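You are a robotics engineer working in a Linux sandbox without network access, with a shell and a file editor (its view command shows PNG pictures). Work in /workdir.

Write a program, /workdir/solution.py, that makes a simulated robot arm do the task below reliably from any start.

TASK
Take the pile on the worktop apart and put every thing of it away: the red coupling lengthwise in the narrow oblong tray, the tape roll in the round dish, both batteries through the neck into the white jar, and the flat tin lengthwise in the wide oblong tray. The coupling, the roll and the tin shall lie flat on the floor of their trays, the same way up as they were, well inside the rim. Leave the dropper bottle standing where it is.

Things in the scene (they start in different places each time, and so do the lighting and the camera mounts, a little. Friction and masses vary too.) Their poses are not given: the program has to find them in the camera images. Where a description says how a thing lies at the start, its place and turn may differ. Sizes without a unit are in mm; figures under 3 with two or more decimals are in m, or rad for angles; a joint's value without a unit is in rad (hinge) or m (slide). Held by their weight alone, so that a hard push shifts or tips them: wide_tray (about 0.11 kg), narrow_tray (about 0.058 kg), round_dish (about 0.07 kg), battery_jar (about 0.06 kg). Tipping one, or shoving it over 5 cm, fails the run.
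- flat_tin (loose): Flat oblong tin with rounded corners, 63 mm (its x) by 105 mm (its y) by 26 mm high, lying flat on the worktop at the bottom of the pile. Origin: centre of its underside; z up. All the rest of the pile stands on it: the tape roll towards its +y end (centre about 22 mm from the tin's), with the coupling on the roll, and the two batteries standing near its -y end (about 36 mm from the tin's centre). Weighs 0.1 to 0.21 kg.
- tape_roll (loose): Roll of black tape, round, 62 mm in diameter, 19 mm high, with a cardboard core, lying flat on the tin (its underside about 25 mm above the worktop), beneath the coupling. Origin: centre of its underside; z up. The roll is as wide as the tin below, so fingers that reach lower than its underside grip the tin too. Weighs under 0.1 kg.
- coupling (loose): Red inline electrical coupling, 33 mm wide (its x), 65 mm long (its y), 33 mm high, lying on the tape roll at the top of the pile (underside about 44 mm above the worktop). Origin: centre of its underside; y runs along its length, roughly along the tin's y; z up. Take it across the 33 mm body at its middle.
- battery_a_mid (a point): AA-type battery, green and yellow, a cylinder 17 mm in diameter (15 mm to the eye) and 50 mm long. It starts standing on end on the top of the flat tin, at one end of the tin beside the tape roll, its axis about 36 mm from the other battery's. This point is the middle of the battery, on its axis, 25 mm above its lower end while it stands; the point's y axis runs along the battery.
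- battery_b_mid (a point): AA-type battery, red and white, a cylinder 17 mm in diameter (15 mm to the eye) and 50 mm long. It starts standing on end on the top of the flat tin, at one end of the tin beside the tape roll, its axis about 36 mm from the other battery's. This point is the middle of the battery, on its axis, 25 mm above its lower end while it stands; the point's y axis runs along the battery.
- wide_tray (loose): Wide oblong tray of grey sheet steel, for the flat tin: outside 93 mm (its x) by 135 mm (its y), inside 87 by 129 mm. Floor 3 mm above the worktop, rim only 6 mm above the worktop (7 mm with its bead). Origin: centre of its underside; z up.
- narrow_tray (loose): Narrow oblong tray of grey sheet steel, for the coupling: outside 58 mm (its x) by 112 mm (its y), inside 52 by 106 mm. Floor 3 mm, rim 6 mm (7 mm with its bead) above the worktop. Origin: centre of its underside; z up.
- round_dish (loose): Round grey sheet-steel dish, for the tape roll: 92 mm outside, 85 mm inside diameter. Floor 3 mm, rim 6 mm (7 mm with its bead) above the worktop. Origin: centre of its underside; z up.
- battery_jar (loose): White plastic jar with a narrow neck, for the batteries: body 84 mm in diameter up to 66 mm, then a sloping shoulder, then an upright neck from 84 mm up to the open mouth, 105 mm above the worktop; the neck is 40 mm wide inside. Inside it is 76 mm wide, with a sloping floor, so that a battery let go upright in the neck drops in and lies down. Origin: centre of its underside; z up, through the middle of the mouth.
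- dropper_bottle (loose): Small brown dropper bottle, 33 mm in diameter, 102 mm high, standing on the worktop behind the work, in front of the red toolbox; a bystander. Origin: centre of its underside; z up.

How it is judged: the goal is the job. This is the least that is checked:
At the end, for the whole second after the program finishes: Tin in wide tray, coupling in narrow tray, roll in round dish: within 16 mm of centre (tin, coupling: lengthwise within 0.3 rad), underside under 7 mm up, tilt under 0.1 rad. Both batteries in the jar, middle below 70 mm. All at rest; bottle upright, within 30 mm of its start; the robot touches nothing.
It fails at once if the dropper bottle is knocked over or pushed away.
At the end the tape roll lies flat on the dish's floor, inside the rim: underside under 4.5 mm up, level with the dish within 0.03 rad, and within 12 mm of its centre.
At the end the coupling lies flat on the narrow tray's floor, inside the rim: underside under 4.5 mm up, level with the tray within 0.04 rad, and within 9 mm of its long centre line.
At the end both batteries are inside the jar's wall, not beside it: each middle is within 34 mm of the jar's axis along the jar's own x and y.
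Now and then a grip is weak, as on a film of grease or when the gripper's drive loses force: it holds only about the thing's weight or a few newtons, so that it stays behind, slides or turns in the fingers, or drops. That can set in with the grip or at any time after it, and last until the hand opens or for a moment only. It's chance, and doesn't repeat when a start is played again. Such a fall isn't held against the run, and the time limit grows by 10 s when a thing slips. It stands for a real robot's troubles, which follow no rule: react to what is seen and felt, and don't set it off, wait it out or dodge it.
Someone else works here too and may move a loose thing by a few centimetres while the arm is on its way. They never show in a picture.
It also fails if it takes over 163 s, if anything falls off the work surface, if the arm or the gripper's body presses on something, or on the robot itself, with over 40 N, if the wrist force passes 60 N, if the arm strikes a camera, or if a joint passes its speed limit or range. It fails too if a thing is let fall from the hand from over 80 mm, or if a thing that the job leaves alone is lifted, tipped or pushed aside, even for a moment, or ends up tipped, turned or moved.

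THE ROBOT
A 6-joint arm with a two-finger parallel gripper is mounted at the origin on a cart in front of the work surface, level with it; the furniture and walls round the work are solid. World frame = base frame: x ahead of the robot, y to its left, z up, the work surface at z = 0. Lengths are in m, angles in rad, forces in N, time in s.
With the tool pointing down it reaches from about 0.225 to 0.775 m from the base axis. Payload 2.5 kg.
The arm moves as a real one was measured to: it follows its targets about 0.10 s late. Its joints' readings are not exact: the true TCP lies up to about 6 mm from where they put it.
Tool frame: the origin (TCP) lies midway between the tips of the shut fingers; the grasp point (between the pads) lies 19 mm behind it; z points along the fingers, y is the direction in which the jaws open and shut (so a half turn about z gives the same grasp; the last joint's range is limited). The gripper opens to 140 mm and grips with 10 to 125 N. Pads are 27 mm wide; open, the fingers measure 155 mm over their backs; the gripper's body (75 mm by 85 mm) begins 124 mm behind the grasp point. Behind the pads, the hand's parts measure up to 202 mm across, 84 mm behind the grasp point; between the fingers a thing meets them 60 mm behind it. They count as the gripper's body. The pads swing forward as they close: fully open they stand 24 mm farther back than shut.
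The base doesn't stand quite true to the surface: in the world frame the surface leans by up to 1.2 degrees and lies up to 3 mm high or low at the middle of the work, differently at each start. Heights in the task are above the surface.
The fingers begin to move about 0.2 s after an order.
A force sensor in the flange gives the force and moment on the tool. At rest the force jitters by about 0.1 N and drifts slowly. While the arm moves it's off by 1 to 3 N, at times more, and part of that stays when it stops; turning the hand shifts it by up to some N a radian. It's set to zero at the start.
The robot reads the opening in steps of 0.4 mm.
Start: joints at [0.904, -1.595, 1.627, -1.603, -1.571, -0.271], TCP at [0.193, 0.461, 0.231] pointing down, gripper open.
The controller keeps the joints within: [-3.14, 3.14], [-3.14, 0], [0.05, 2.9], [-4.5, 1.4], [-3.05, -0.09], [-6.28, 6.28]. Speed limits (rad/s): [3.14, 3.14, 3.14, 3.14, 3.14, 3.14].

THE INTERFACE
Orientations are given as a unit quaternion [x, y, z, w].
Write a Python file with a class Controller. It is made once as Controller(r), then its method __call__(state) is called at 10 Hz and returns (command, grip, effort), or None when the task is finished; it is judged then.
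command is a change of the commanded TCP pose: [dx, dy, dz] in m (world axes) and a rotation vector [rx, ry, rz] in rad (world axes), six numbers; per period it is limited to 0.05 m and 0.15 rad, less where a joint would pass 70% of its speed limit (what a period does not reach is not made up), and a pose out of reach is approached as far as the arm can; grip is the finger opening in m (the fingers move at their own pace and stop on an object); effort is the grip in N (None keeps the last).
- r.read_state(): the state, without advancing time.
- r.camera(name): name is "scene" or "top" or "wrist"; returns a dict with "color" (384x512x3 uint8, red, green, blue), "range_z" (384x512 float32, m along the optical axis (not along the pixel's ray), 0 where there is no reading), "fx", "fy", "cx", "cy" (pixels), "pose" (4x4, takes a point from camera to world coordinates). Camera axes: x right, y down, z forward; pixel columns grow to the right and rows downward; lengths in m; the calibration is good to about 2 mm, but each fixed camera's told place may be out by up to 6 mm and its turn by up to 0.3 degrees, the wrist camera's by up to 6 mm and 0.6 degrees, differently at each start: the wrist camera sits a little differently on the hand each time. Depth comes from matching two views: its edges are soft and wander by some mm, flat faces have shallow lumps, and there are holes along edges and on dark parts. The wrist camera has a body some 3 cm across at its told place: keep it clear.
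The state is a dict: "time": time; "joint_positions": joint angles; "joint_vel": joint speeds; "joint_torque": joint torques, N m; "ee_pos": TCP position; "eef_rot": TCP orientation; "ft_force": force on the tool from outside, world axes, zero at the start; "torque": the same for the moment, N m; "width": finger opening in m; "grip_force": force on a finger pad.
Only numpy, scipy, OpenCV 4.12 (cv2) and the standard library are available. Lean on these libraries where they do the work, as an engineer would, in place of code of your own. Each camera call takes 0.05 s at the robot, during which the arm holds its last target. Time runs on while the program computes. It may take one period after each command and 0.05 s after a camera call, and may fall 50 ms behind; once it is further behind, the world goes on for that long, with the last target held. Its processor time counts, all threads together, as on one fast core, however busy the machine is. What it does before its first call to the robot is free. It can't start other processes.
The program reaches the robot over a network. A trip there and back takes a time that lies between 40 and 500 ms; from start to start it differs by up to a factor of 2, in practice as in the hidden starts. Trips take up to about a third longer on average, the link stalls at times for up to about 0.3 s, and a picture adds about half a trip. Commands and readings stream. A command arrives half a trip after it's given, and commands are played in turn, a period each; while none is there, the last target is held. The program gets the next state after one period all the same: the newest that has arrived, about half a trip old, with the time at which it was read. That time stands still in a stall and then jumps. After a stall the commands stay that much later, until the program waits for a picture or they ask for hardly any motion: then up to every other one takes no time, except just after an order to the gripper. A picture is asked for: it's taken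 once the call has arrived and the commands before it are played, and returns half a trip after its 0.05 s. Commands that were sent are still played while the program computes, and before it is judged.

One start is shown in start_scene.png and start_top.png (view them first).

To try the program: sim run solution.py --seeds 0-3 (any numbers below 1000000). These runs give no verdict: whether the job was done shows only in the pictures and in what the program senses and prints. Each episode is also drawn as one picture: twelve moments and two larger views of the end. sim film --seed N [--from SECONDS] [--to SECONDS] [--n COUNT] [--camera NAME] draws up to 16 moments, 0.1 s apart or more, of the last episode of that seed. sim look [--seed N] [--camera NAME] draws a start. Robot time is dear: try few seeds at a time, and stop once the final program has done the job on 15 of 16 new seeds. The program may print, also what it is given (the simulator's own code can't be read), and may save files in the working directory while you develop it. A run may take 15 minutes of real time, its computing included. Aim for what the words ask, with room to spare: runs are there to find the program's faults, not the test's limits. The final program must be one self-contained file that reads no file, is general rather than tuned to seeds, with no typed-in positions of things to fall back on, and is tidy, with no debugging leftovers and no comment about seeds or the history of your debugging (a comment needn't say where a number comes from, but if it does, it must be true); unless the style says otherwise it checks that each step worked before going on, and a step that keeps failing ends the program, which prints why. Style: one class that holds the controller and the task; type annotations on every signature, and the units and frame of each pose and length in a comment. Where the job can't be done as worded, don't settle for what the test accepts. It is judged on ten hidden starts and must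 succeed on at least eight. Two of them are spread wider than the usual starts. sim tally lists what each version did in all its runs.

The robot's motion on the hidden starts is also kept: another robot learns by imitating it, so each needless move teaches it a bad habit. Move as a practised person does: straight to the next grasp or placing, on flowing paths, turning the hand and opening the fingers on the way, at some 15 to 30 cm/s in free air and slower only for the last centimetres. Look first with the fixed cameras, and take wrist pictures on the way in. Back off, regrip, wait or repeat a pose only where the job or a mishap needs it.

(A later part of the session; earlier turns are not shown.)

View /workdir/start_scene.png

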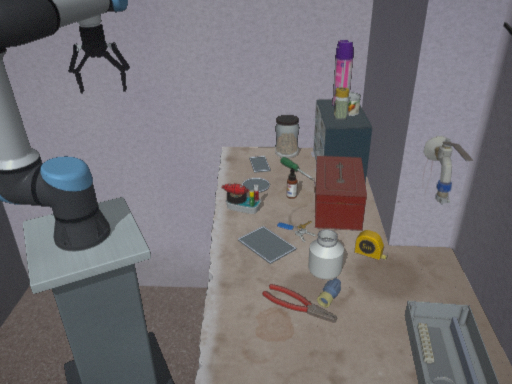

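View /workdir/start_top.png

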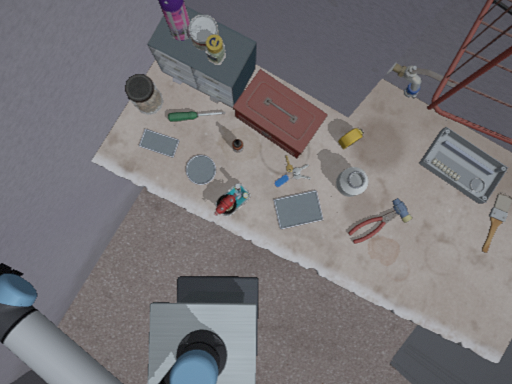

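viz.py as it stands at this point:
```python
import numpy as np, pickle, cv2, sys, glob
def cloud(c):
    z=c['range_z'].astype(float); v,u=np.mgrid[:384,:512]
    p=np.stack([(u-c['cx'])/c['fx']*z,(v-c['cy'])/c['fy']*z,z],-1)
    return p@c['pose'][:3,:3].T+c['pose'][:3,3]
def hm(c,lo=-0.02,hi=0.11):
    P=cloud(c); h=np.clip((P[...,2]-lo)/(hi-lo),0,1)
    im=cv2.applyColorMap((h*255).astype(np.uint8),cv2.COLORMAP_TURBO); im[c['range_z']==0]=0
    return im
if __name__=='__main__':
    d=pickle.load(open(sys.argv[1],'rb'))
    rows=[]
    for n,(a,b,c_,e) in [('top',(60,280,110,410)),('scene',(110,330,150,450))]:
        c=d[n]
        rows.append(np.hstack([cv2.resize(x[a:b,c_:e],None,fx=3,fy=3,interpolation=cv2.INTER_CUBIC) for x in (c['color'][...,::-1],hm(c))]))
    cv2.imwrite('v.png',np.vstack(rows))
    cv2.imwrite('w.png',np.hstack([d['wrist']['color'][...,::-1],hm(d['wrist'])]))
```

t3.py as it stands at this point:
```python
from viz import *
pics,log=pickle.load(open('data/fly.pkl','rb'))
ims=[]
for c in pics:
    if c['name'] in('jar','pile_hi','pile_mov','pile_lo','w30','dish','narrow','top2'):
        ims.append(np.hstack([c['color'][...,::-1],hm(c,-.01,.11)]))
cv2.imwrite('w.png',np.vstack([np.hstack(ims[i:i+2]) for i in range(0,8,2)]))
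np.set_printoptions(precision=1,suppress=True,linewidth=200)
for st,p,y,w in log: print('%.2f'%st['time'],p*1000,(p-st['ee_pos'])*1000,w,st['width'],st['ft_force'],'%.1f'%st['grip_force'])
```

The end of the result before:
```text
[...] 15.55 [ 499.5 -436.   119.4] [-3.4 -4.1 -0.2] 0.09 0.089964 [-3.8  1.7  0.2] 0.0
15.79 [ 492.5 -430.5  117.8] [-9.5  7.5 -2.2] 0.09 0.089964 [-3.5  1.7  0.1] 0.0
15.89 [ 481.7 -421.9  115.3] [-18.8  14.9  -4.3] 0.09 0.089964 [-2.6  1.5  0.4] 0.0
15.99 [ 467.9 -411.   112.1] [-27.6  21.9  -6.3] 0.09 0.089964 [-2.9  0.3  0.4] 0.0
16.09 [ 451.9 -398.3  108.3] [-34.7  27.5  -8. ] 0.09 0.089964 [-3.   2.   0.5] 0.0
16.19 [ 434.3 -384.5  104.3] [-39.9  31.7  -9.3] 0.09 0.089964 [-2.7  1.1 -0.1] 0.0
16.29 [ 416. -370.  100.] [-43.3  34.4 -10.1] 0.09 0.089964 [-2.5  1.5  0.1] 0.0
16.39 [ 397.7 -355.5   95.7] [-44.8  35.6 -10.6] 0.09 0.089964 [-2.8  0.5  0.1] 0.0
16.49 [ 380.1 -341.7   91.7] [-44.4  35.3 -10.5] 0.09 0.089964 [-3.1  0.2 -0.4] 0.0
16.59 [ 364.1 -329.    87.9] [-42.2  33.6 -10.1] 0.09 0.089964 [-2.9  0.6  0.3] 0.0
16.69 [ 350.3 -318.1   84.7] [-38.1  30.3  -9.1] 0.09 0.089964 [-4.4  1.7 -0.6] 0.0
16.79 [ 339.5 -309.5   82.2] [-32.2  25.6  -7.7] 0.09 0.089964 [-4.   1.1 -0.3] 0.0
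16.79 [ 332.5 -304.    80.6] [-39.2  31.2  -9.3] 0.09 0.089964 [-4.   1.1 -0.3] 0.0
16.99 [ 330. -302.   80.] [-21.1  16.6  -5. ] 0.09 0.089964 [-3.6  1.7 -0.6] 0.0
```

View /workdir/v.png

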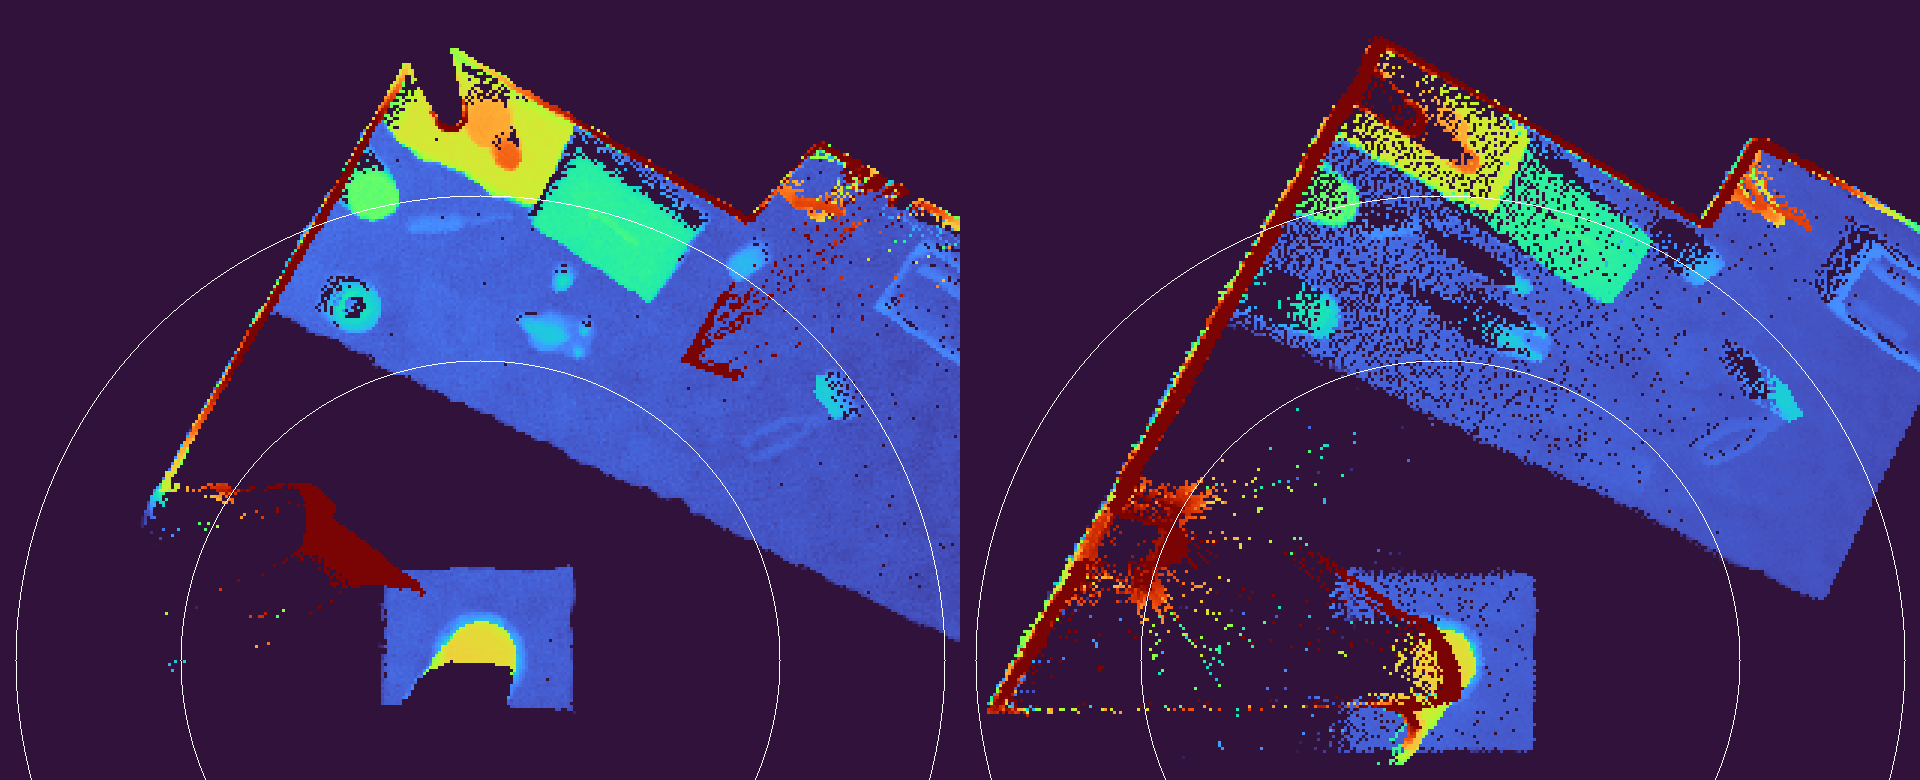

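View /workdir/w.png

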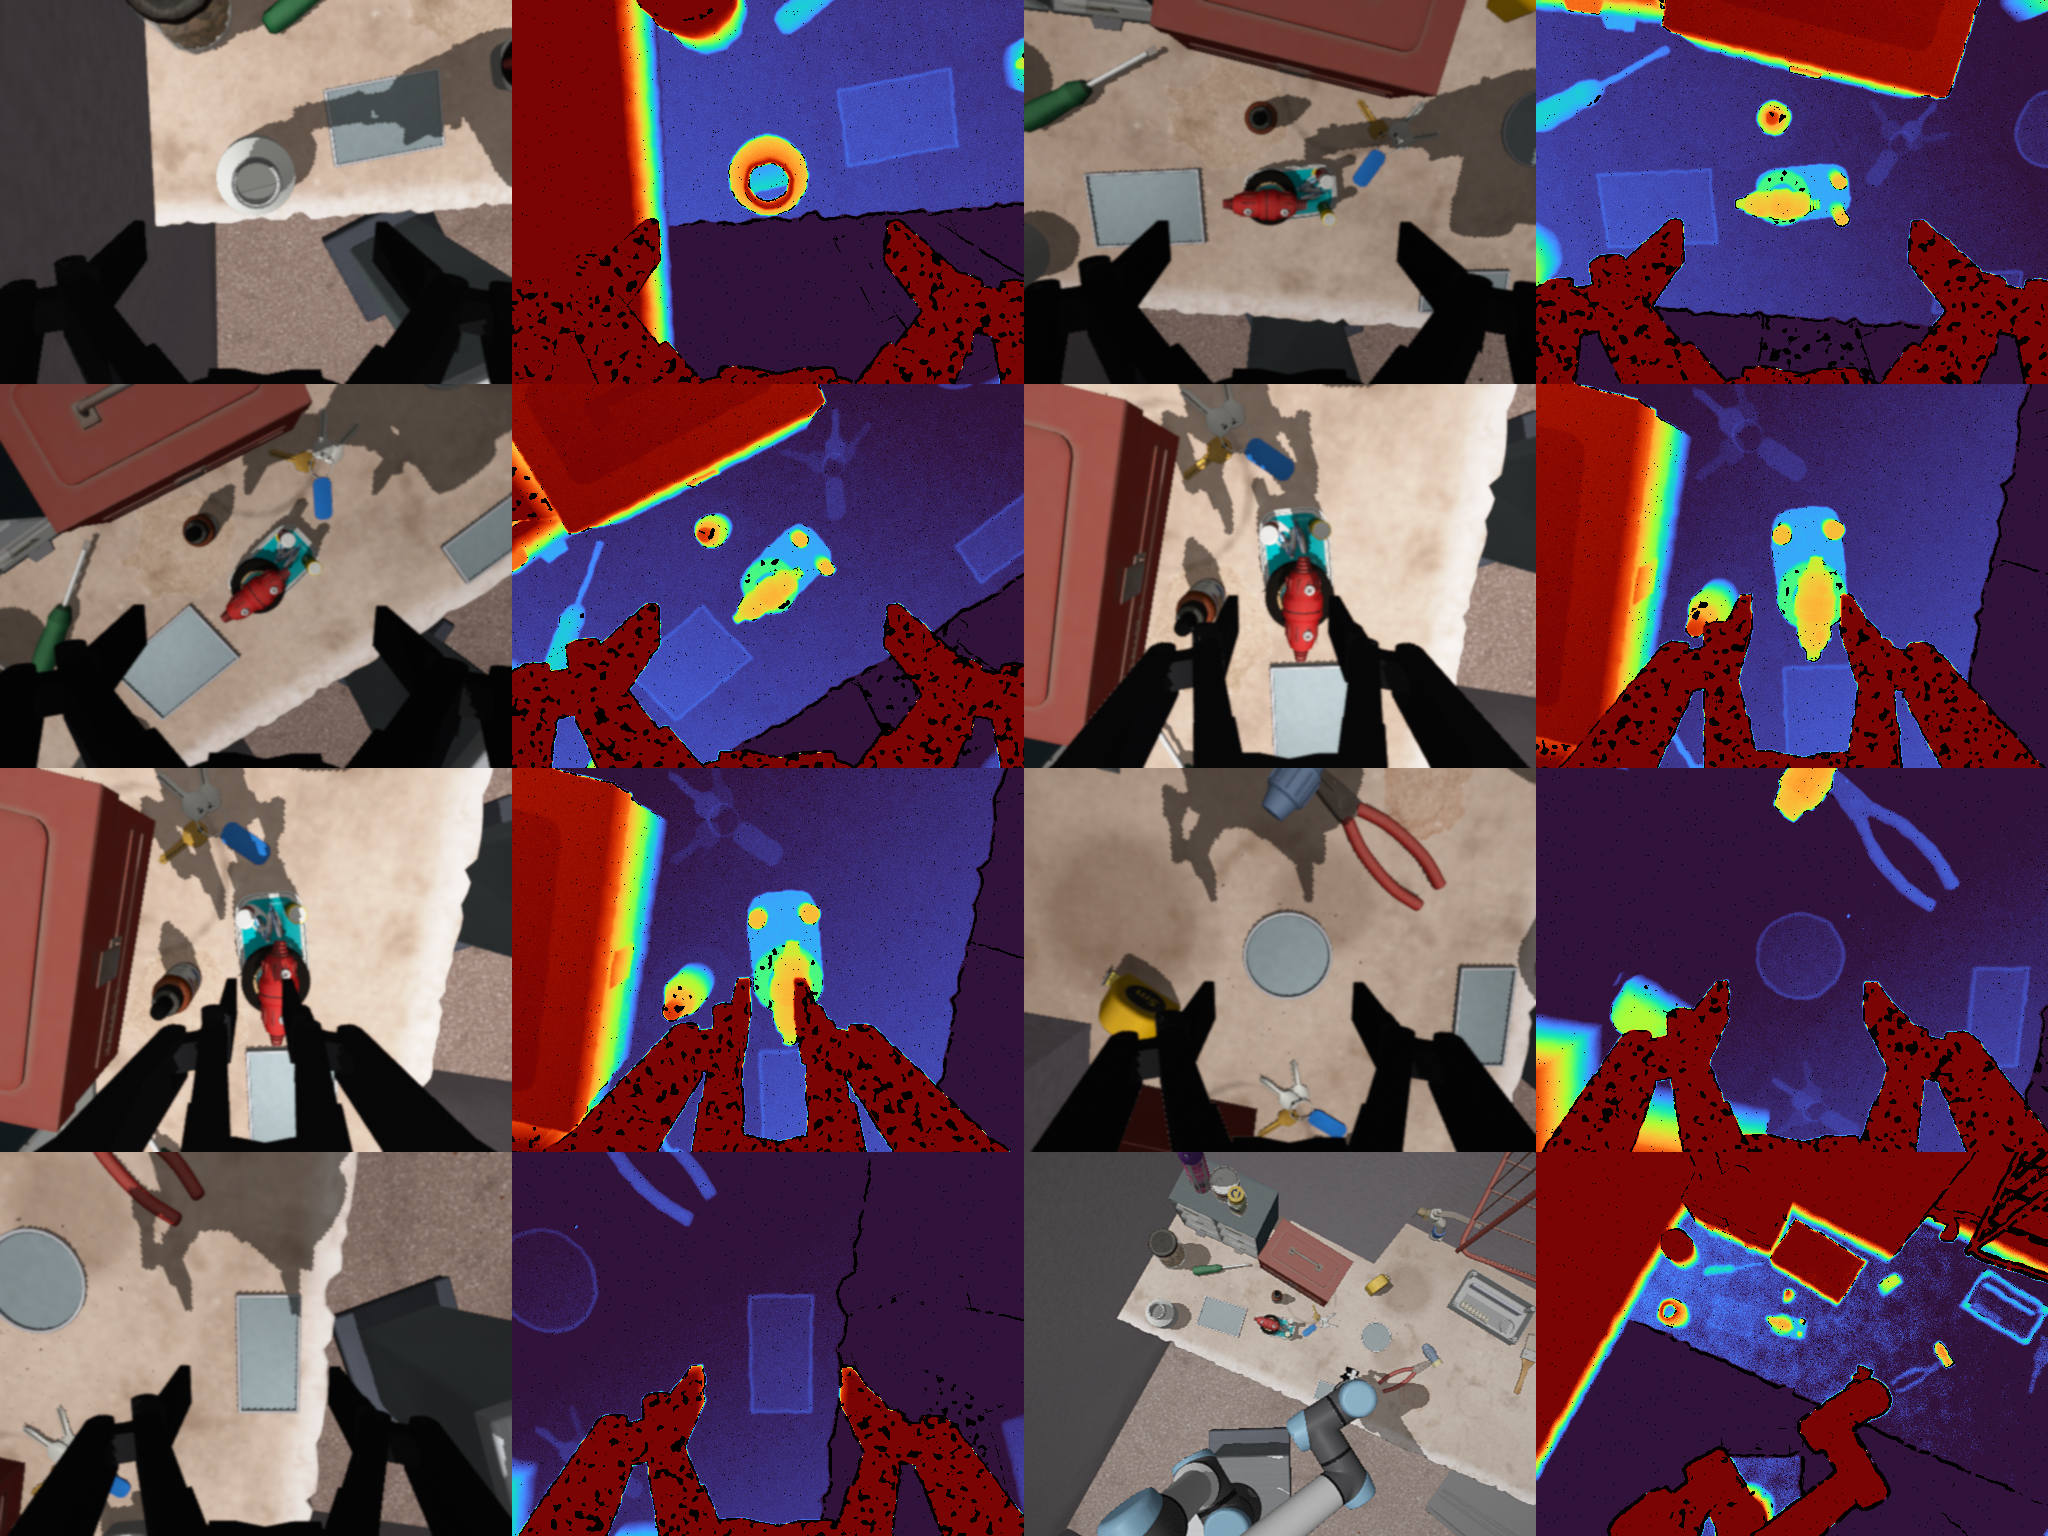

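```bash
cd /workdir; cat > t4.py <<'E'
from viz import *
from scipy.spatial.transform import Rotation as R
pics,log=pickle.load(open('data/fly.pkl','rb'))
def plane(P):
    p=P[abs(P[:,2])<.02]; k=np.ones(len(p),bool);A=np.c_[p[:,:2],np.ones(len(p))]
    for t in(.006,.003,.002):
        w=np.linalg.lstsq(A[k],p[k,2],rcond=None)[0]; e=p[:,2]-A@w; k=abs(e)<t
    return w,e[k].std()
ims=[];ims2=[]
for c in pics:
    P=cloud(c);ok=c['range_z']>0;w,s=plane(P[ok]);st=c['st']
    T=np.eye(4);T[:3,:3]=R.from_quat(st['eef_rot']).as_matrix();T[:3,3]=st['ee_pos']
    print(c['name'],w.round(4),round(w@[.55,-.13,1],4),round(s,4),(np.linalg.inv(T)@c['pose'])[:3,3].round(4))
    if c['name'].startswith('pile'):
        h=P[...,2]-P[...,0]*w[0]-P[...,1]*w[1]-w[2]
        m=ok&(h<.09)&(h>-.01);p=P[m];hh=h[m];col=c['color'][m][:,::-1];o=np.argsort(hh)
        i=((.62-p[o,0])/.001).astype(int);j=((-.05-p[o,1])/.001).astype(int);k=(i>=0)&(i<130)&(j>=0)&(j<160)
        H=np.zeros((130,160));H[i[k],j[k]]=hh[o][k];C=np.zeros((130,160,3),'u1');C[i[k],j[k]]=col[o][k]
        ims.append(cv2.resize(np.vstack([C,cv2.applyColorMap(np.clip(H/.085*255,0,255).astype('u1'),cv2.COLORMAP_TURBO)]),None,fx=2.4,fy=2.4,interpolation=0))
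        if c['name']=='pile_lo':
            np.set_printoptions(linewidth=250); print((cv2.dilate(H,np.ones((1,1)))[30:105:3,10:150:3]*1000).astype(int))
            big=cv2.resize(np.hstack([c['color'][100:300,220:330,::-1],hm(c,0,.085)[100:300,220:330]]),None,fx=5,fy=5,interpolation=cv2.INTER_CUBIC)
import sys; np.set_printoptions(threshold=sys.maxsize)
cv2.imwrite('v.png',np.hstack(ims)); cv2.imwrite('w.png',big)
E
sed -i 's/np.set_printoptions(linewidth=250)/np.set_printoptions(linewidth=250,threshold=100000)/' t4.py; python3 t4.py
```

View /workdir/v.png

View /workdir/w.png

```text
start [ 0.0125  0.0267 -0.0158] -0.0124 0.0011 [ 0.0757 -0.0026 -0.2234]
top [ 0.0073  0.0148 -0.004 ] -0.0019 0.0011 [-0.5037  0.3955 -1.1631]
jar [-0.008   0.0108  0.0015] -0.0043 0.0009 [ 0.0757 -0.0026 -0.2234]
wide [-0.0066  0.0139  0.0002] -0.0053 0.0008 [ 0.0741 -0.0065 -0.2249]
pile_hi [-0.0043  0.0168 -0.0008] -0.0054 0.0008 [ 0.0757 -0.0026 -0.2234]
pile_mov [-0.0072  0.0192  0.0011] -0.0054 0.0008 [ 0.0753 -0.0077 -0.2234]
pile_hi2 [-0.0066  0.0234  0.0013] -0.0054 0.0008 [ 0.0757 -0.0026 -0.2234]
pile_lo0 [-0.0056  0.0249  0.001 ] -0.0053 0.0008 [ 0.0762 -0.0028 -0.232 ]
pile_lo [-0.0052  0.0245  0.0008] -0.0052 0.0008 [ 0.0757 -0.0026 -0.2234]
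[[ 0  0  0  0  0  0  0  0  0  0  0  0 -1  0  0  0  0  0  0 -1 -1  1 -1  0  0  0  1  0  0  0  0  0  0 -1 -1 -1  0  1  0  0  0 -1  0  0  0  0  0]
 [ 0  0  1  0  0  0  1  0  0  0 -1  0  0  0  0  0  0  0  0  0  0  0  0  0 -1  0 -1 -1 -1  0  0 -1  0  0  0  0  0  0  0 -1  0  0  0  0 -1  0  0]
 [ 0  0 -1  0  0  0  0  0  0  0  1  0  0  0 -1  0  0  0  0  0  0  0  0 81  0 -2  0  0  0 -1 -1  0  0  0  0  0  1  0  1  0  0 -1  0  0  0  0  0]
 [ 0 -1  0  0  0  0  0  0  0  0  0  1  0  0 -1  0  0 -1  0  0 -1 -1  0  0  0  0  0  0  0  0  1 -1  0  0  0  0  0  0  0  0 -1  0  0  0  0  0  0]
 [ 0  0  0  0 -1  0  0  0  0  0  0  0  0  0 -1  0  0 -1 -1 -1  0  0  0  0  0  0  0  0  0  0 -1  0  0  0  0 -1  0  0  0  0 -1 -1  1 -1  0  0  0]
 [ 0  0  0  0 -1  0  0  1  2  0  0  0  0  0 13  0  1 -1  0  0  0 -1  0  0  0  0  0  0  0  0  0  0  0  0  0  0  0  0  0 -1 -1 -1 -1 -1  0  0  0]
 [ 0 -1  0 -1 -1  0  0  0  0  0  0 19  0  0  0  0  0  6  0  0 -1 -1 -1  0  0  0  0  0  0  1  0  0  0  0 -1 -1  1  0  0 -1  1  0  0  0  1  0  0]
 [ 8  0  0  0  0  0  0  0  0  0  0  0  0 34  0 40 41 37  0 20  0  0  0  0  0  0  0  0  0  0  0  0  0  0  0  0 -1 -1  0  0  0  0  0 -1  0  0  0]
 [ 0  0 20  0  8  0  0  0 23  0  0  0  0 41 42 43 42 43 42 42  0 18  0  0 13  8  0  1  0  0  0  2  0 -1  0  0  0  0  0  0  0 -1  0  0  0  0  0]
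 [ 0  0  0  0  0  0  0 33  0  0  0 43 43 42 43 42 43 43 42 43 43 41 35 22 23 22 20 21  9  0  7  0  0  0  0  0  0 -1  0  0  0  0 -1 -1 -1  0  0]
 [ 0 56  0  0  0 56 57 58  0 58 48 43 42 43 43 42 43 42 43  0 43 44 44 42 23 21 21 20 23 22 21  0  0  0  0  0  0  0  0  0  0  0  0  1  0  0  0]
 [ 0  0  0 63 64  0 67 67 68 67 68 63 61  0  0 52 43 43 42 43  0  0 42 43 41 22 22 23  0 21 23 20 23 23  0 15  0  0  0  0  0  0  0  0  0  0  1]
 [ 0  0 62 64 65  0  0 71 70 70  0 68 67 65 64 65 68 61 33 42 44 42 45 43 44 22 22 22 22 23 22 22 23  0  0  0  0  0  2  0  0  0  0  0 -1  1  0]
 [ 0  0 62 64 66 69  0 71  0 72 72 71 70 69 70 71  0 68 69 66 40 44 43 42 44 42 21 22 21 21 23 22 23  0  0 54 62  0 23  7  0  0  0  0  0  0  1]
 [ 0  0  0 61  0 70 70 72 71 72 73 72 72 72 73 72 72 73 73 72 66  0 42 43 43 42 23 21 23 22 23 23  0  0 60  0 74 75 73 23  8  0  0 -1  0  0 -1]
 [ 0  0  0  0  0 68  0 73 73 75 73 73 74 73 75 75 74 74 74 75 69 67 62 52 43  0 21 22 21 23 23 21 26  0  0 75 75 75 75 22 23  1 -1  0  0  0  1]
 [ 0  0  0  0  0 67 70 71 74 74 73 73 73  0 76 74  0 75 74 74 73 70 67 67 64 44 37 22 22 21 22 23 23  0 62 74 74 75 76 22 23  9 -1  0  0  0 -1]
 [ 0  0  0  0  0  0 66 68 71 72 71 71 74 74 77 75 75 76 77 75 73 72 71 70 68 43 43 23 22 22 22 23 22  0  0 70 75 75 74 23 22 14 -1  0 -1  0  0]
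 [ 0  0  0  0  0  0 61 65 67 68 69  0 74 73 74 75 75 76 76 75 73  0 73 71 71 65 39 21 22 22 24 22 22 22 23 27 38 28 23 22 22 18  0  0  1  0 -1]
 [ 0 12  0  0  0  0  0  0  0 62 64 68 72 73 73 75 75 76 75 74 74 73 74 72 69 65 58 21  0 22 22 22 21 22 22 23 23 22 24 24 23 17  0  0  0  0  0]
 [ 0  0  0  0  0  0  0 44 47 53 59  0 71 72 71 73 73 75 74 73 75 75 72 71 71 63 64 63 22 22 21 23 23 23 23 24 22 21 23 23 21 16  0  0  0  0  0]
 [16  0  0 63  0  0  0 85  0 48  0  0 65 68 69 70 72 73 72 73 75 75 72 71 68 64 63 63 62 22 23 23 22  0 22 21 22 21 22 22 23  0  0  0  0  0  0]
 [ 0  0  0 19  0  0  0  0 42 43  0 45  0 56 60 67 69 69 69 69 71 70 69 69 64 63 63 63 22 22 22 22 22 21 23 22 23 23 23 21 23  0  0  0  0  0  0]
 [ 0  0  0  0  0  0  0  0  0  0 47 49 44 69  0 57 56  0 58 64 64 67 67 66  0  0 51 61 22 22 22 22 21 23 22 21  0 22 22 22 24  0  0  0  0  0  0]
 [ 0  0  0  0  0  0  0  0  0  0  0  0  0 45 43 44 43 44 44 49  0 53 44 40 25 24 23 21 22  0 22 22 22 23 22 22 23 23 22 21  2 -1  0  0  0  0  0]]
w30 [-0.0051  0.024   0.0007] -0.0053 0.0008 [ 0.0757 -0.0026 -0.2234]
w0 [-0.0061  0.022   0.0008] -0.0055 0.0008 [ 0.0757 -0.0026 -0.2234]
w90 [-0.0057  0.0249  0.0011] -0.0052 0.0008 [ 0.0757 -0.0026 -0.2234]
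mov2 [-0.0079  0.0226  0.0026] -0.0047 0.0008 [ 6.080e-02  2.000e-04 -2.224e-01]
dish [-0.0044  0.0262  0.0035] -0.0023 0.0008 [ 0.0738 -0.0023 -0.2233]
narrow [-0.0013  0.0243 -0.0006] -0.0045 0.0008 [ 0.0765 -0.0053 -0.2238]
top2 [ 0.0075  0.0147 -0.0043] -0.0021 0.0011 [-0.1487  0.0186 -1.3143]
scene2 [ 0.0076  0.0172 -0.0024] -0.0005 0.0011 [ 0.9751  0.0327 -0.6382]
```

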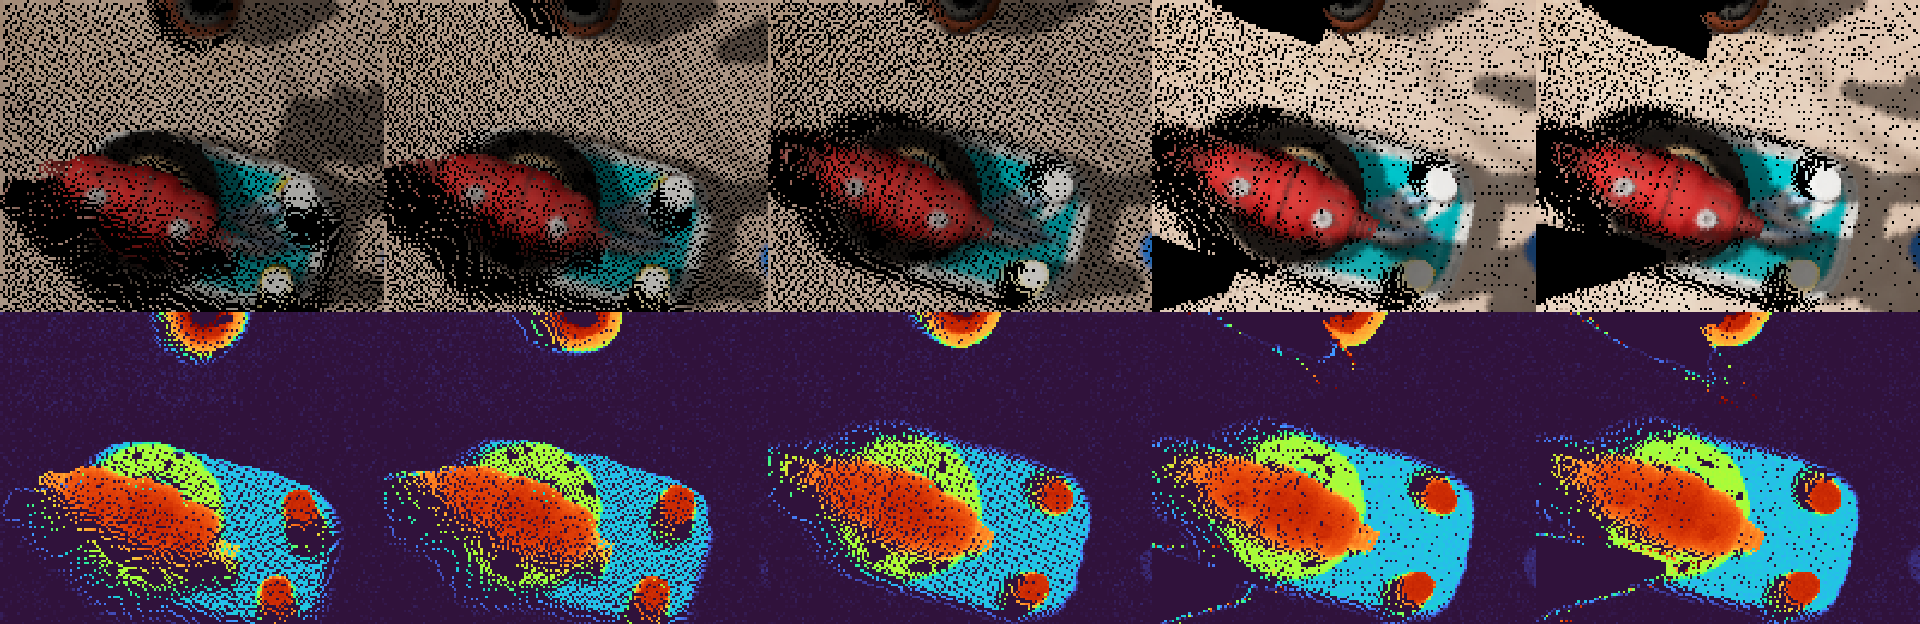

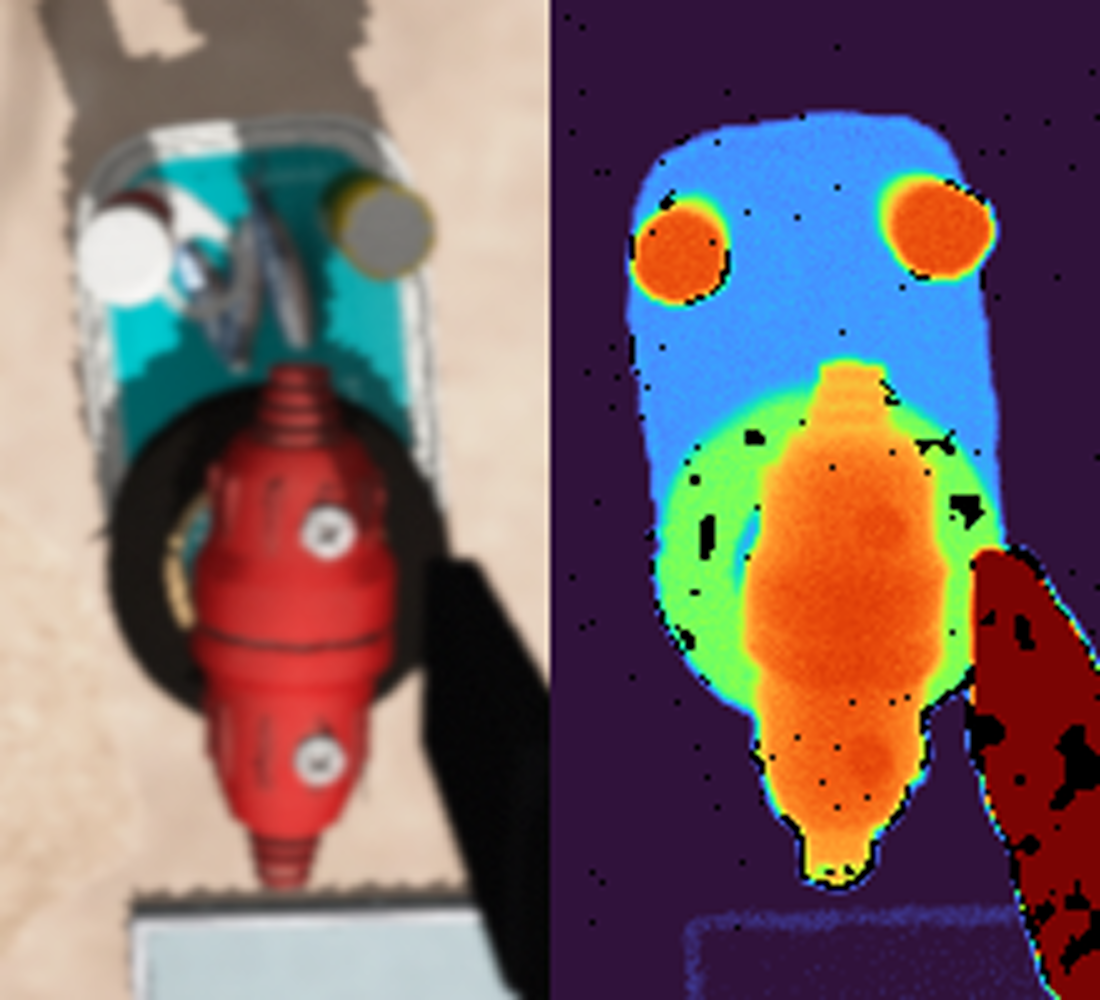

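```bash
cd /workdir; cat > t5.py <<'E'
from viz import *
from scipy.spatial.transform import Rotation as R
pics,log=pickle.load(open('data/fly.pkl','rb'))
M=np.array([[0,-.97447,-.22451,.07567],[1,0,0,-.00263],[0,-.22451,.97447,-.22338],[0,0,0,1]])
ims=[]
for c in pics:
    if c['name'] in('start','pile_lo','w30','w0','w90'):
        P=cloud(dict(c,pose=M))*1000; m=(c['range_z']>0)&(P[...,2]<10)&(c['color'].max(-1)<60); p=P[m]
        im=np.full((2*400,500,3),255,'u1')
        for g in range(0,500,20): im[:,(g+10)%500]=220
        for g in range(0,800,20): im[g]=220
        im[np.clip((380+2*p[:,2]).astype(int),0,399),np.clip((250+2*p[:,1]).astype(int),0,499)]=0
        im[400+np.clip((380+2*p[:,2]).astype(int),0,399),np.clip((250+2*p[:,0]).astype(int),0,499)]=0
        cv2.putText(im,c['name'],(5,20),0,.6,(0,0,255));ims.append(im)
cv2.imwrite('v.png',np.hstack(ims[:3]+ims[4:]))
from scipy.optimize import least_squares
from scipy.ndimage import map_coordinates
for f in sorted(glob.glob('data/g*')):
    c=pickle.load(open(f,'rb'))['wrist']; g=c['color'].astype('f').mean(-1)
    z=c['range_z']; near=((z>0)&(z<.215)).astype('u1'); near=cv2.dilate(cv2.morphologyEx(near,cv2.MORPH_CLOSE,np.ones((9,9))),np.ones((7,7)))
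    dark=(g<45)&(near>0)
    v,u=np.nonzero(dark); out=[]
    for sg in(-1,1):
        k=(np.sign(u-256)==sg)&(v<290)&(abs(u-256)<150); uu,vv=u[k],v[k]; top=vv.min()
        inner=np.median([ (uu[vv==r]*sg).min()*sg for r in range(top+3,top+12)])-sg*.5
        tv=np.median([vv[uu==int(inner+sg*j)].min() for j in (2.5,3.5,4.5,5.5,6.5)])-.5
        out.append((inner,tv))
    out=np.array(out); d=.14*c['fx']/np.linalg.norm(out[1]-out[0])
    pc=np.c_[(out[:,0]-c['cx'])/c['fx']*d,(out[:,1]-c['cy'])/c['fy']*d,[d,d]]
    pt=pc@M[:3,:3].T+M[:3,3]
    # depth on inner pad faces
    P=cloud(dict(c,pose=M)); er=cv2.erode(dark.astype('u1'),np.ones((5,5)))>0
    m=er&(z>0)&(P[...,2]>-.06)&(abs(P[...,0])<.008); y=P[m][:,1]
    print(f[5:8],out.ravel(),(pt.mean(0)*1000).round(1),'roll',round((out[1,1]-out[0,1])/232,4),'pad y',(np.array([np.median(y[y<0]),np.median(y[y>0])])*1000).round(1), np.median(g[er]),np.median(g[200:215,120:400]))
E
python3 t5.py
```

View /workdir/v.png

```text
g0_ [133.5 219.5 368.5 218.5] [ 11.7  -4.4 -26.4] roll -0.0043 pad y [-74.2  65.8] 11.333333 156.66667
g10 [135.5 219.5 365.5 217.5] [ 10.6  -4.8 -22. ] roll -0.0086 pad y [-74.   66.2] 8.666667 137.66667
g11 [146.5 220.5 376.5 221.5] [  9.1   1.9 -22.4] roll 0.0043 pad y [-68.3  71.9] 15.666667 162.33333
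g1_ [142.5 221.5 376.5 219.5] [ 10.5   0.7 -25.8] roll -0.0086 pad y [-68.5  71.5] 10.0 128.66667
g2_ [138.5 216.5 375.5 215.5] [ 13.9  -0.9 -27.7] roll -0.0043 pad y [-70.1  69.9] 11.0 159.0
g3_ [142.5 211.5 371.5 210.5] [ 14.7  -0.8 -20.1] roll -0.0043 pad y [-70.1  70.2] 12.333333 161.33333
g4_ [143.5 206.5 375.5 206.5] [ 18.2   0.7 -22.1] roll 0.0 pad y [-68.4  71.5] 9.333333 185.0
g5_ [143.5 220.5 375.5 221.5] [  9.6   0.7 -24.1] roll 0.0043 pad y [-69.   70.9] 11.333333 148.66667
g6_ [140.5 218.5 379.5 217.5] [ 13.3   0.9 -29.6] roll -0.0043 pad y [-68.4  71.5] 7.3333335 141.0
g7_ [137.5 217.5 372.5 215.5] [ 13.1  -2.  -26.1] roll -0.0086 pad y [-71.5  68.6] 6.3333335 151.33333
g8_ [143.5 216.5 379.5 214.5] [ 13.9   1.8 -26.8] roll -0.0086 pad y [-68.   72.9] 11.333333 154.33333
g9_ [137.5 217.5 371.5 218.5] [ 12.   -2.3 -25.4] roll 0.0043 pad y [-72.  68.] 9.333333 171.0
```

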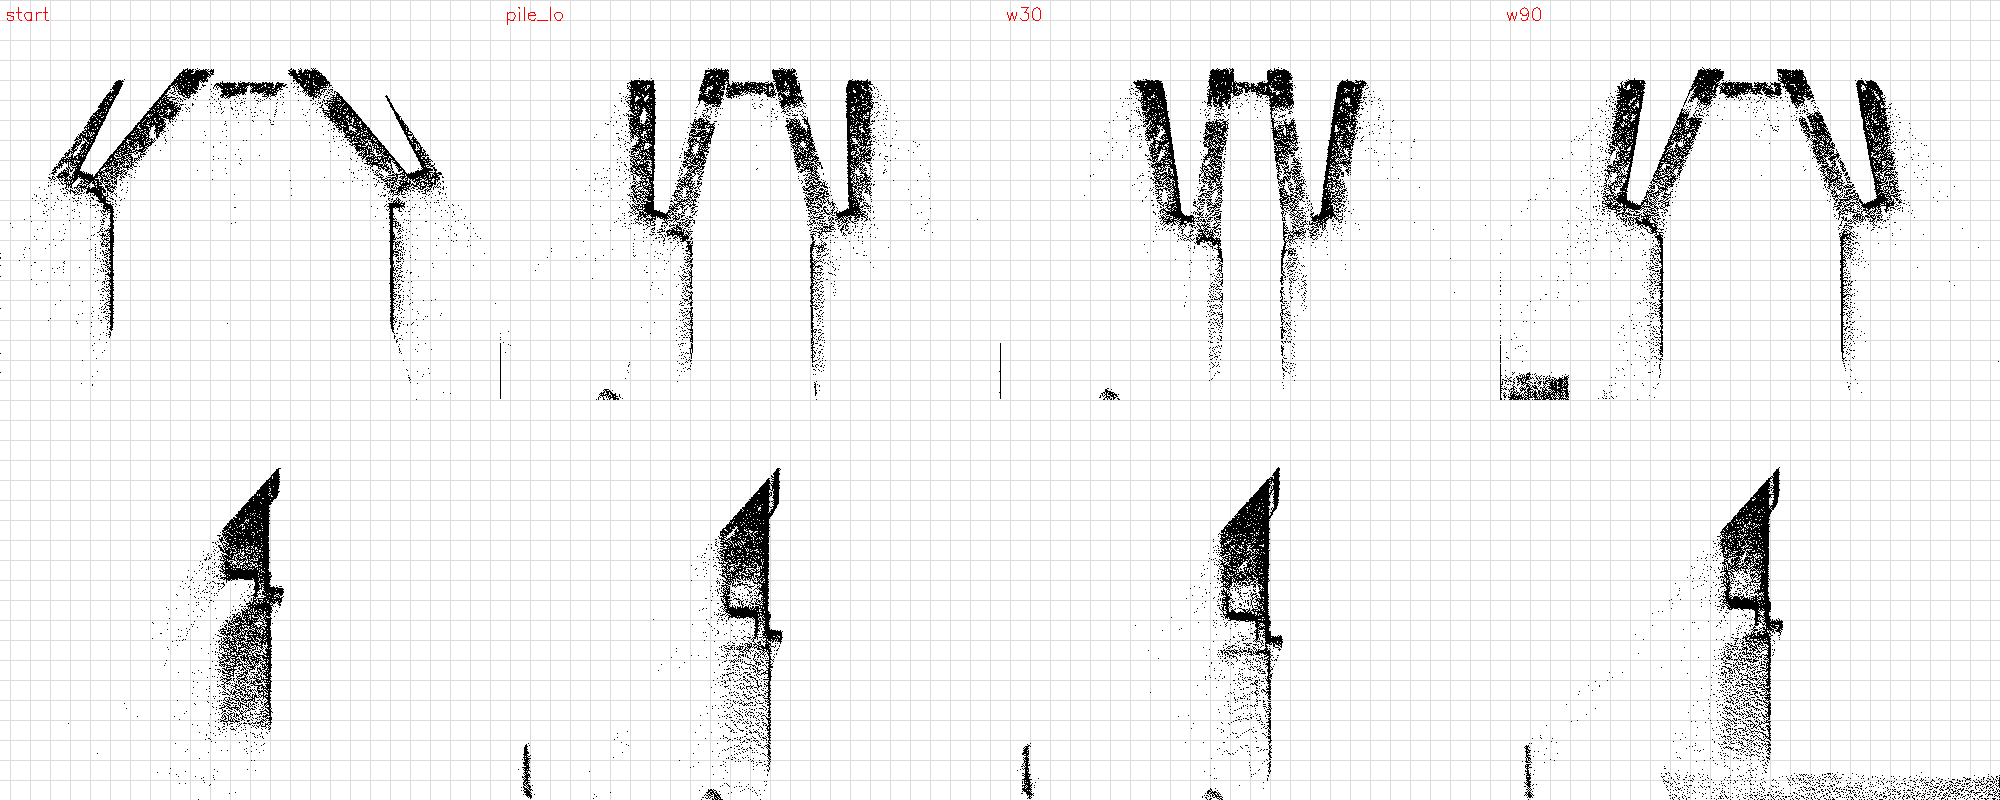

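```bash
cd /workdir; cat > t6.py <<'E'
from viz import *
pics,log=pickle.load(open('data/fly.pkl','rb'))
D={c['name']:c for c in pics}
def prep(c):
    P=cloud(c);ok=c['range_z']>0;p=P[ok&(abs(P[...,2])<.02)];k=np.ones(len(p),bool);A=np.c_[p[:,:2],np.ones(len(p))]
    for t in(.006,.003,.002):
        w=np.linalg.lstsq(A[k],p[k,2],rcond=None)[0]; e=p[:,2]-A@w; k=abs(e)<t
    P[...,2]-=P[...,0]*w[0]+P[...,1]*w[1]+w[2]
    L=np.log(c['color'].astype('f')+8); ref=np.median(L[ok&(abs(P[...,2])<.002)],0)
    return P,ok,L-ref
P,ok,L=prep(D['pile_lo']); m=ok&(L[...,0]-L[...,1]>.5)&(P[...,2]>.055)&(np.hypot(P[...,0]-.545,P[...,1]+.11)<.055)
p=P[m];c=p.mean(0);u=np.linalg.svd(p[:,:2]-c[:2],full_matrices=False)[2];s=(p[:,:2]-c[:2])@u[0];t=(p[:,:2]-c[:2])@u[1]
for a in np.arange(-.048,.048,.004):
    k=(s>a)&(s<a+.004)
    if k.sum()>5: print(round(a*1000+2),(np.percentile(p[k,2],90)*1000).round(1),(np.ptp(t[k])*500).round(1))
def col(n,v,u): P,ok,L=prep(D[n]); l=np.median(L[v-1:v+2,u-1:u+2].reshape(-1,3),0); print(n,v,u,'lum %.2f g-r %.2f b-r %.2f h %.3f'%(l.mean(),l[1]-l[0],l[2]-l[0],P[v,u,2]))
for a in [('pile_lo',225,278),('pile_lo',195,272),('pile_lo',168,249),('pile_lo',180,250),('pile_lo',210,247),('pile_lo',200,50),('pile_lo',300,285),('jar',150,255),('jar',110,390),('jar',150,380),('jar',25,285),('jar',215,350),('narrow',200,265),('narrow',200,315),('dish',180,265),('dish',60,375),('top',205,225)]: col(*a)
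P,ok,L=prep(D['jar']); m=ok&(P[...,2]>.1)&(np.hypot(P[...,0]-.6,P[...,1]-.21)<.05); c=P[m].mean(0); r=np.hypot(P[...,0]-c[0],P[...,1]-c[1])
for a in np.arange(0,.048,.002):
    k=ok&(r>a)&(r<a+.002); print(round(a*1000+1),(np.percentile(P[k][:,2],[10,50,90])*1000).round())
P,ok,L=prep(D['top']); m=ok&(P[...,0]>.4)&(P[...,1]<-.3)&(P[...,2]>.3); print(np.histogram(P[m][:,2],np.arange(.3,1.3,.1))); 
m2=m&(np.hypot(P[...,0],P[...,1])<.8); print(np.histogram(P[m2][:,2],np.arange(.3,1.3,.1))[0])
m=ok&(np.hypot(P[...,0]-.635,P[...,1]+.135)<.025); print('bottle',np.sort(P[m][:,2])[-10:].round(3))
ims=[]
for n in('jar','narrow','dish'):
    P,ok,L=prep(D[n]); ims.append(np.vstack([cv2.applyColorMap(np.clip((L[...,2]-L[...,0]+.2)/.7*255,0,255).astype('u1'),cv2.COLORMAP_TURBO),cv2.applyColorMap(np.clip((P[...,2]+.002)/.01*255,0,255).astype('u1'),cv2.COLORMAP_TURBO)]))
cv2.imwrite('v.png',np.hstack(ims))
E
python3 t6.py
```

View /workdir/v.png

```text
-38 64.2 3.4
-34 64.3 5.1
-30 64.9 6.2
-26 70.3 10.1
-22 72.6 12.8
-18 73.0 13.4
-14 73.4 13.8
-10 75.0 14.3
-6 76.2 16.0
-2 76.2 15.8
2 75.8 16.1
6 76.0 16.2
10 74.9 16.3
14 73.4 14.5
18 73.0 13.6
22 72.5 12.5
26 72.2 12.0
30 71.8 11.0
34 70.1 9.8
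38 67.4 9.1
42 64.8 6.0
46 62.0 4.1
pile_lo 225 278 lum -0.69 g-r -1.05 b-r -1.01 h 0.076
pile_lo 195 272 lum -1.08 g-r -1.18 b-r -1.12 h 0.071
pile_lo 168 249 lum -1.08 g-r 3.37 b-r 3.50 h 0.022
pile_lo 180 250 lum -1.56 g-r 2.65 b-r 2.78 h 0.022
pile_lo 210 247 lum -1.90 g-r -0.02 b-r -0.02 h 0.044
pile_lo 200 50 lum -0.64 g-r -0.49 b-r -0.52 h 0.115
pile_lo 300 285 lum 0.02 g-r 0.18 b-r 0.29 h 0.003
jar 150 255 lum -0.39 g-r 0.12 b-r 0.20 h 0.077
jar 110 390 lum -0.85 g-r 0.20 b-r 0.33 h 0.002
jar 150 380 lum -0.19 g-r 0.20 b-r 0.33 h 0.003
jar 25 285 lum -1.52 g-r 0.95 b-r 0.59 h 0.021
jar 215 350 lum -0.15 g-r 0.01 b-r 0.07 h 0.425
narrow 200 265 lum -0.03 g-r 0.20 b-r 0.33 h 0.003
narrow 200 315 lum 0.27 g-r 0.09 b-r 0.18 h -0.000
dish 180 265 lum -0.02 g-r 0.22 b-r 0.36 h 0.003
dish 60 375 lum -0.56 g-r -0.59 b-r -0.57 h 0.012
top 205 225 lum 0.07 g-r 0.01 b-r 0.02 h -0.006
1 [ 87. 103. 350.]
3 [ 99. 349. 355.]
5 [ 97. 352. 355.]
7 [ 95. 348. 354.]
9 [ 79. 347. 353.]
11 [ 78. 347. 354.]
13 [ 75. 347. 354.]
15 [ 72. 346. 353.]
17 [ 63. 337. 351.]
19 [ 25. 334. 349.]
21 [ 25. 332. 347.]
23 [ 27. 330. 345.]
25 [ 26. 330. 346.]
27 [ 22. 325. 345.]
29 [ 19. 324. 345.]
31 [  2. 322. 345.]
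33 [  1. 316. 345.]
35 [  0. 313. 333.]
37 [  0. 102. 330.]
39 [ -0.  90. 327.]
41 [ -0. 102. 329.]
43 [ -0. 100. 353.]
45 [ -0. 306. 352.]
47 [ -0. 313. 352.]
(array([3111, 2862, 2263,  909,   93,  188,  651,  231,    0]), array([0.3, 0.4, 0.5, 0.6, 0.7, 0.8, 0.9, 1. , 1.1, 1.2]))
[  0   0   4  16  51 187 651 231   0]
bottle [0.091 0.091 0.091 0.092 0.094 0.094 0.094 0.096 0.098 0.099]
```

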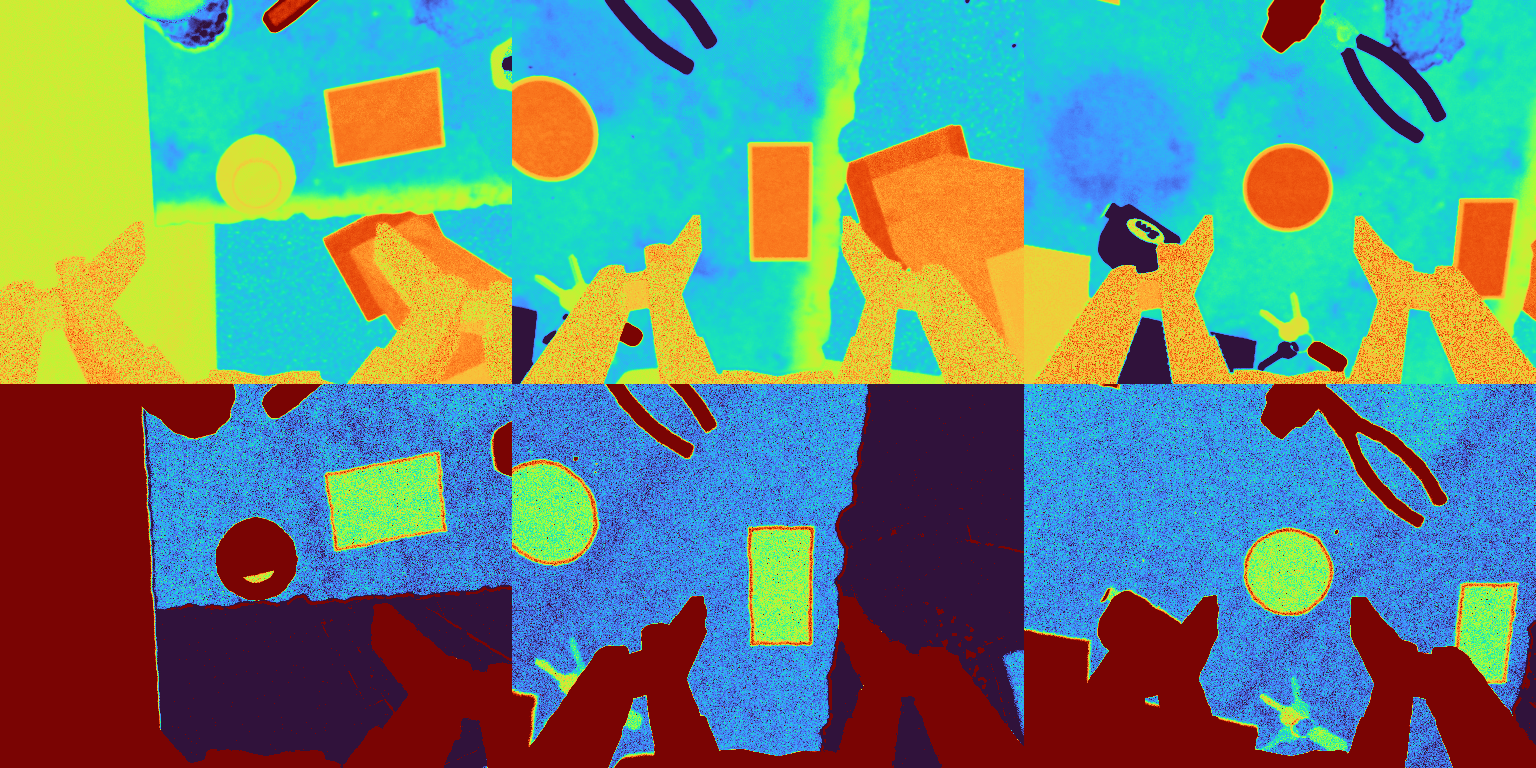

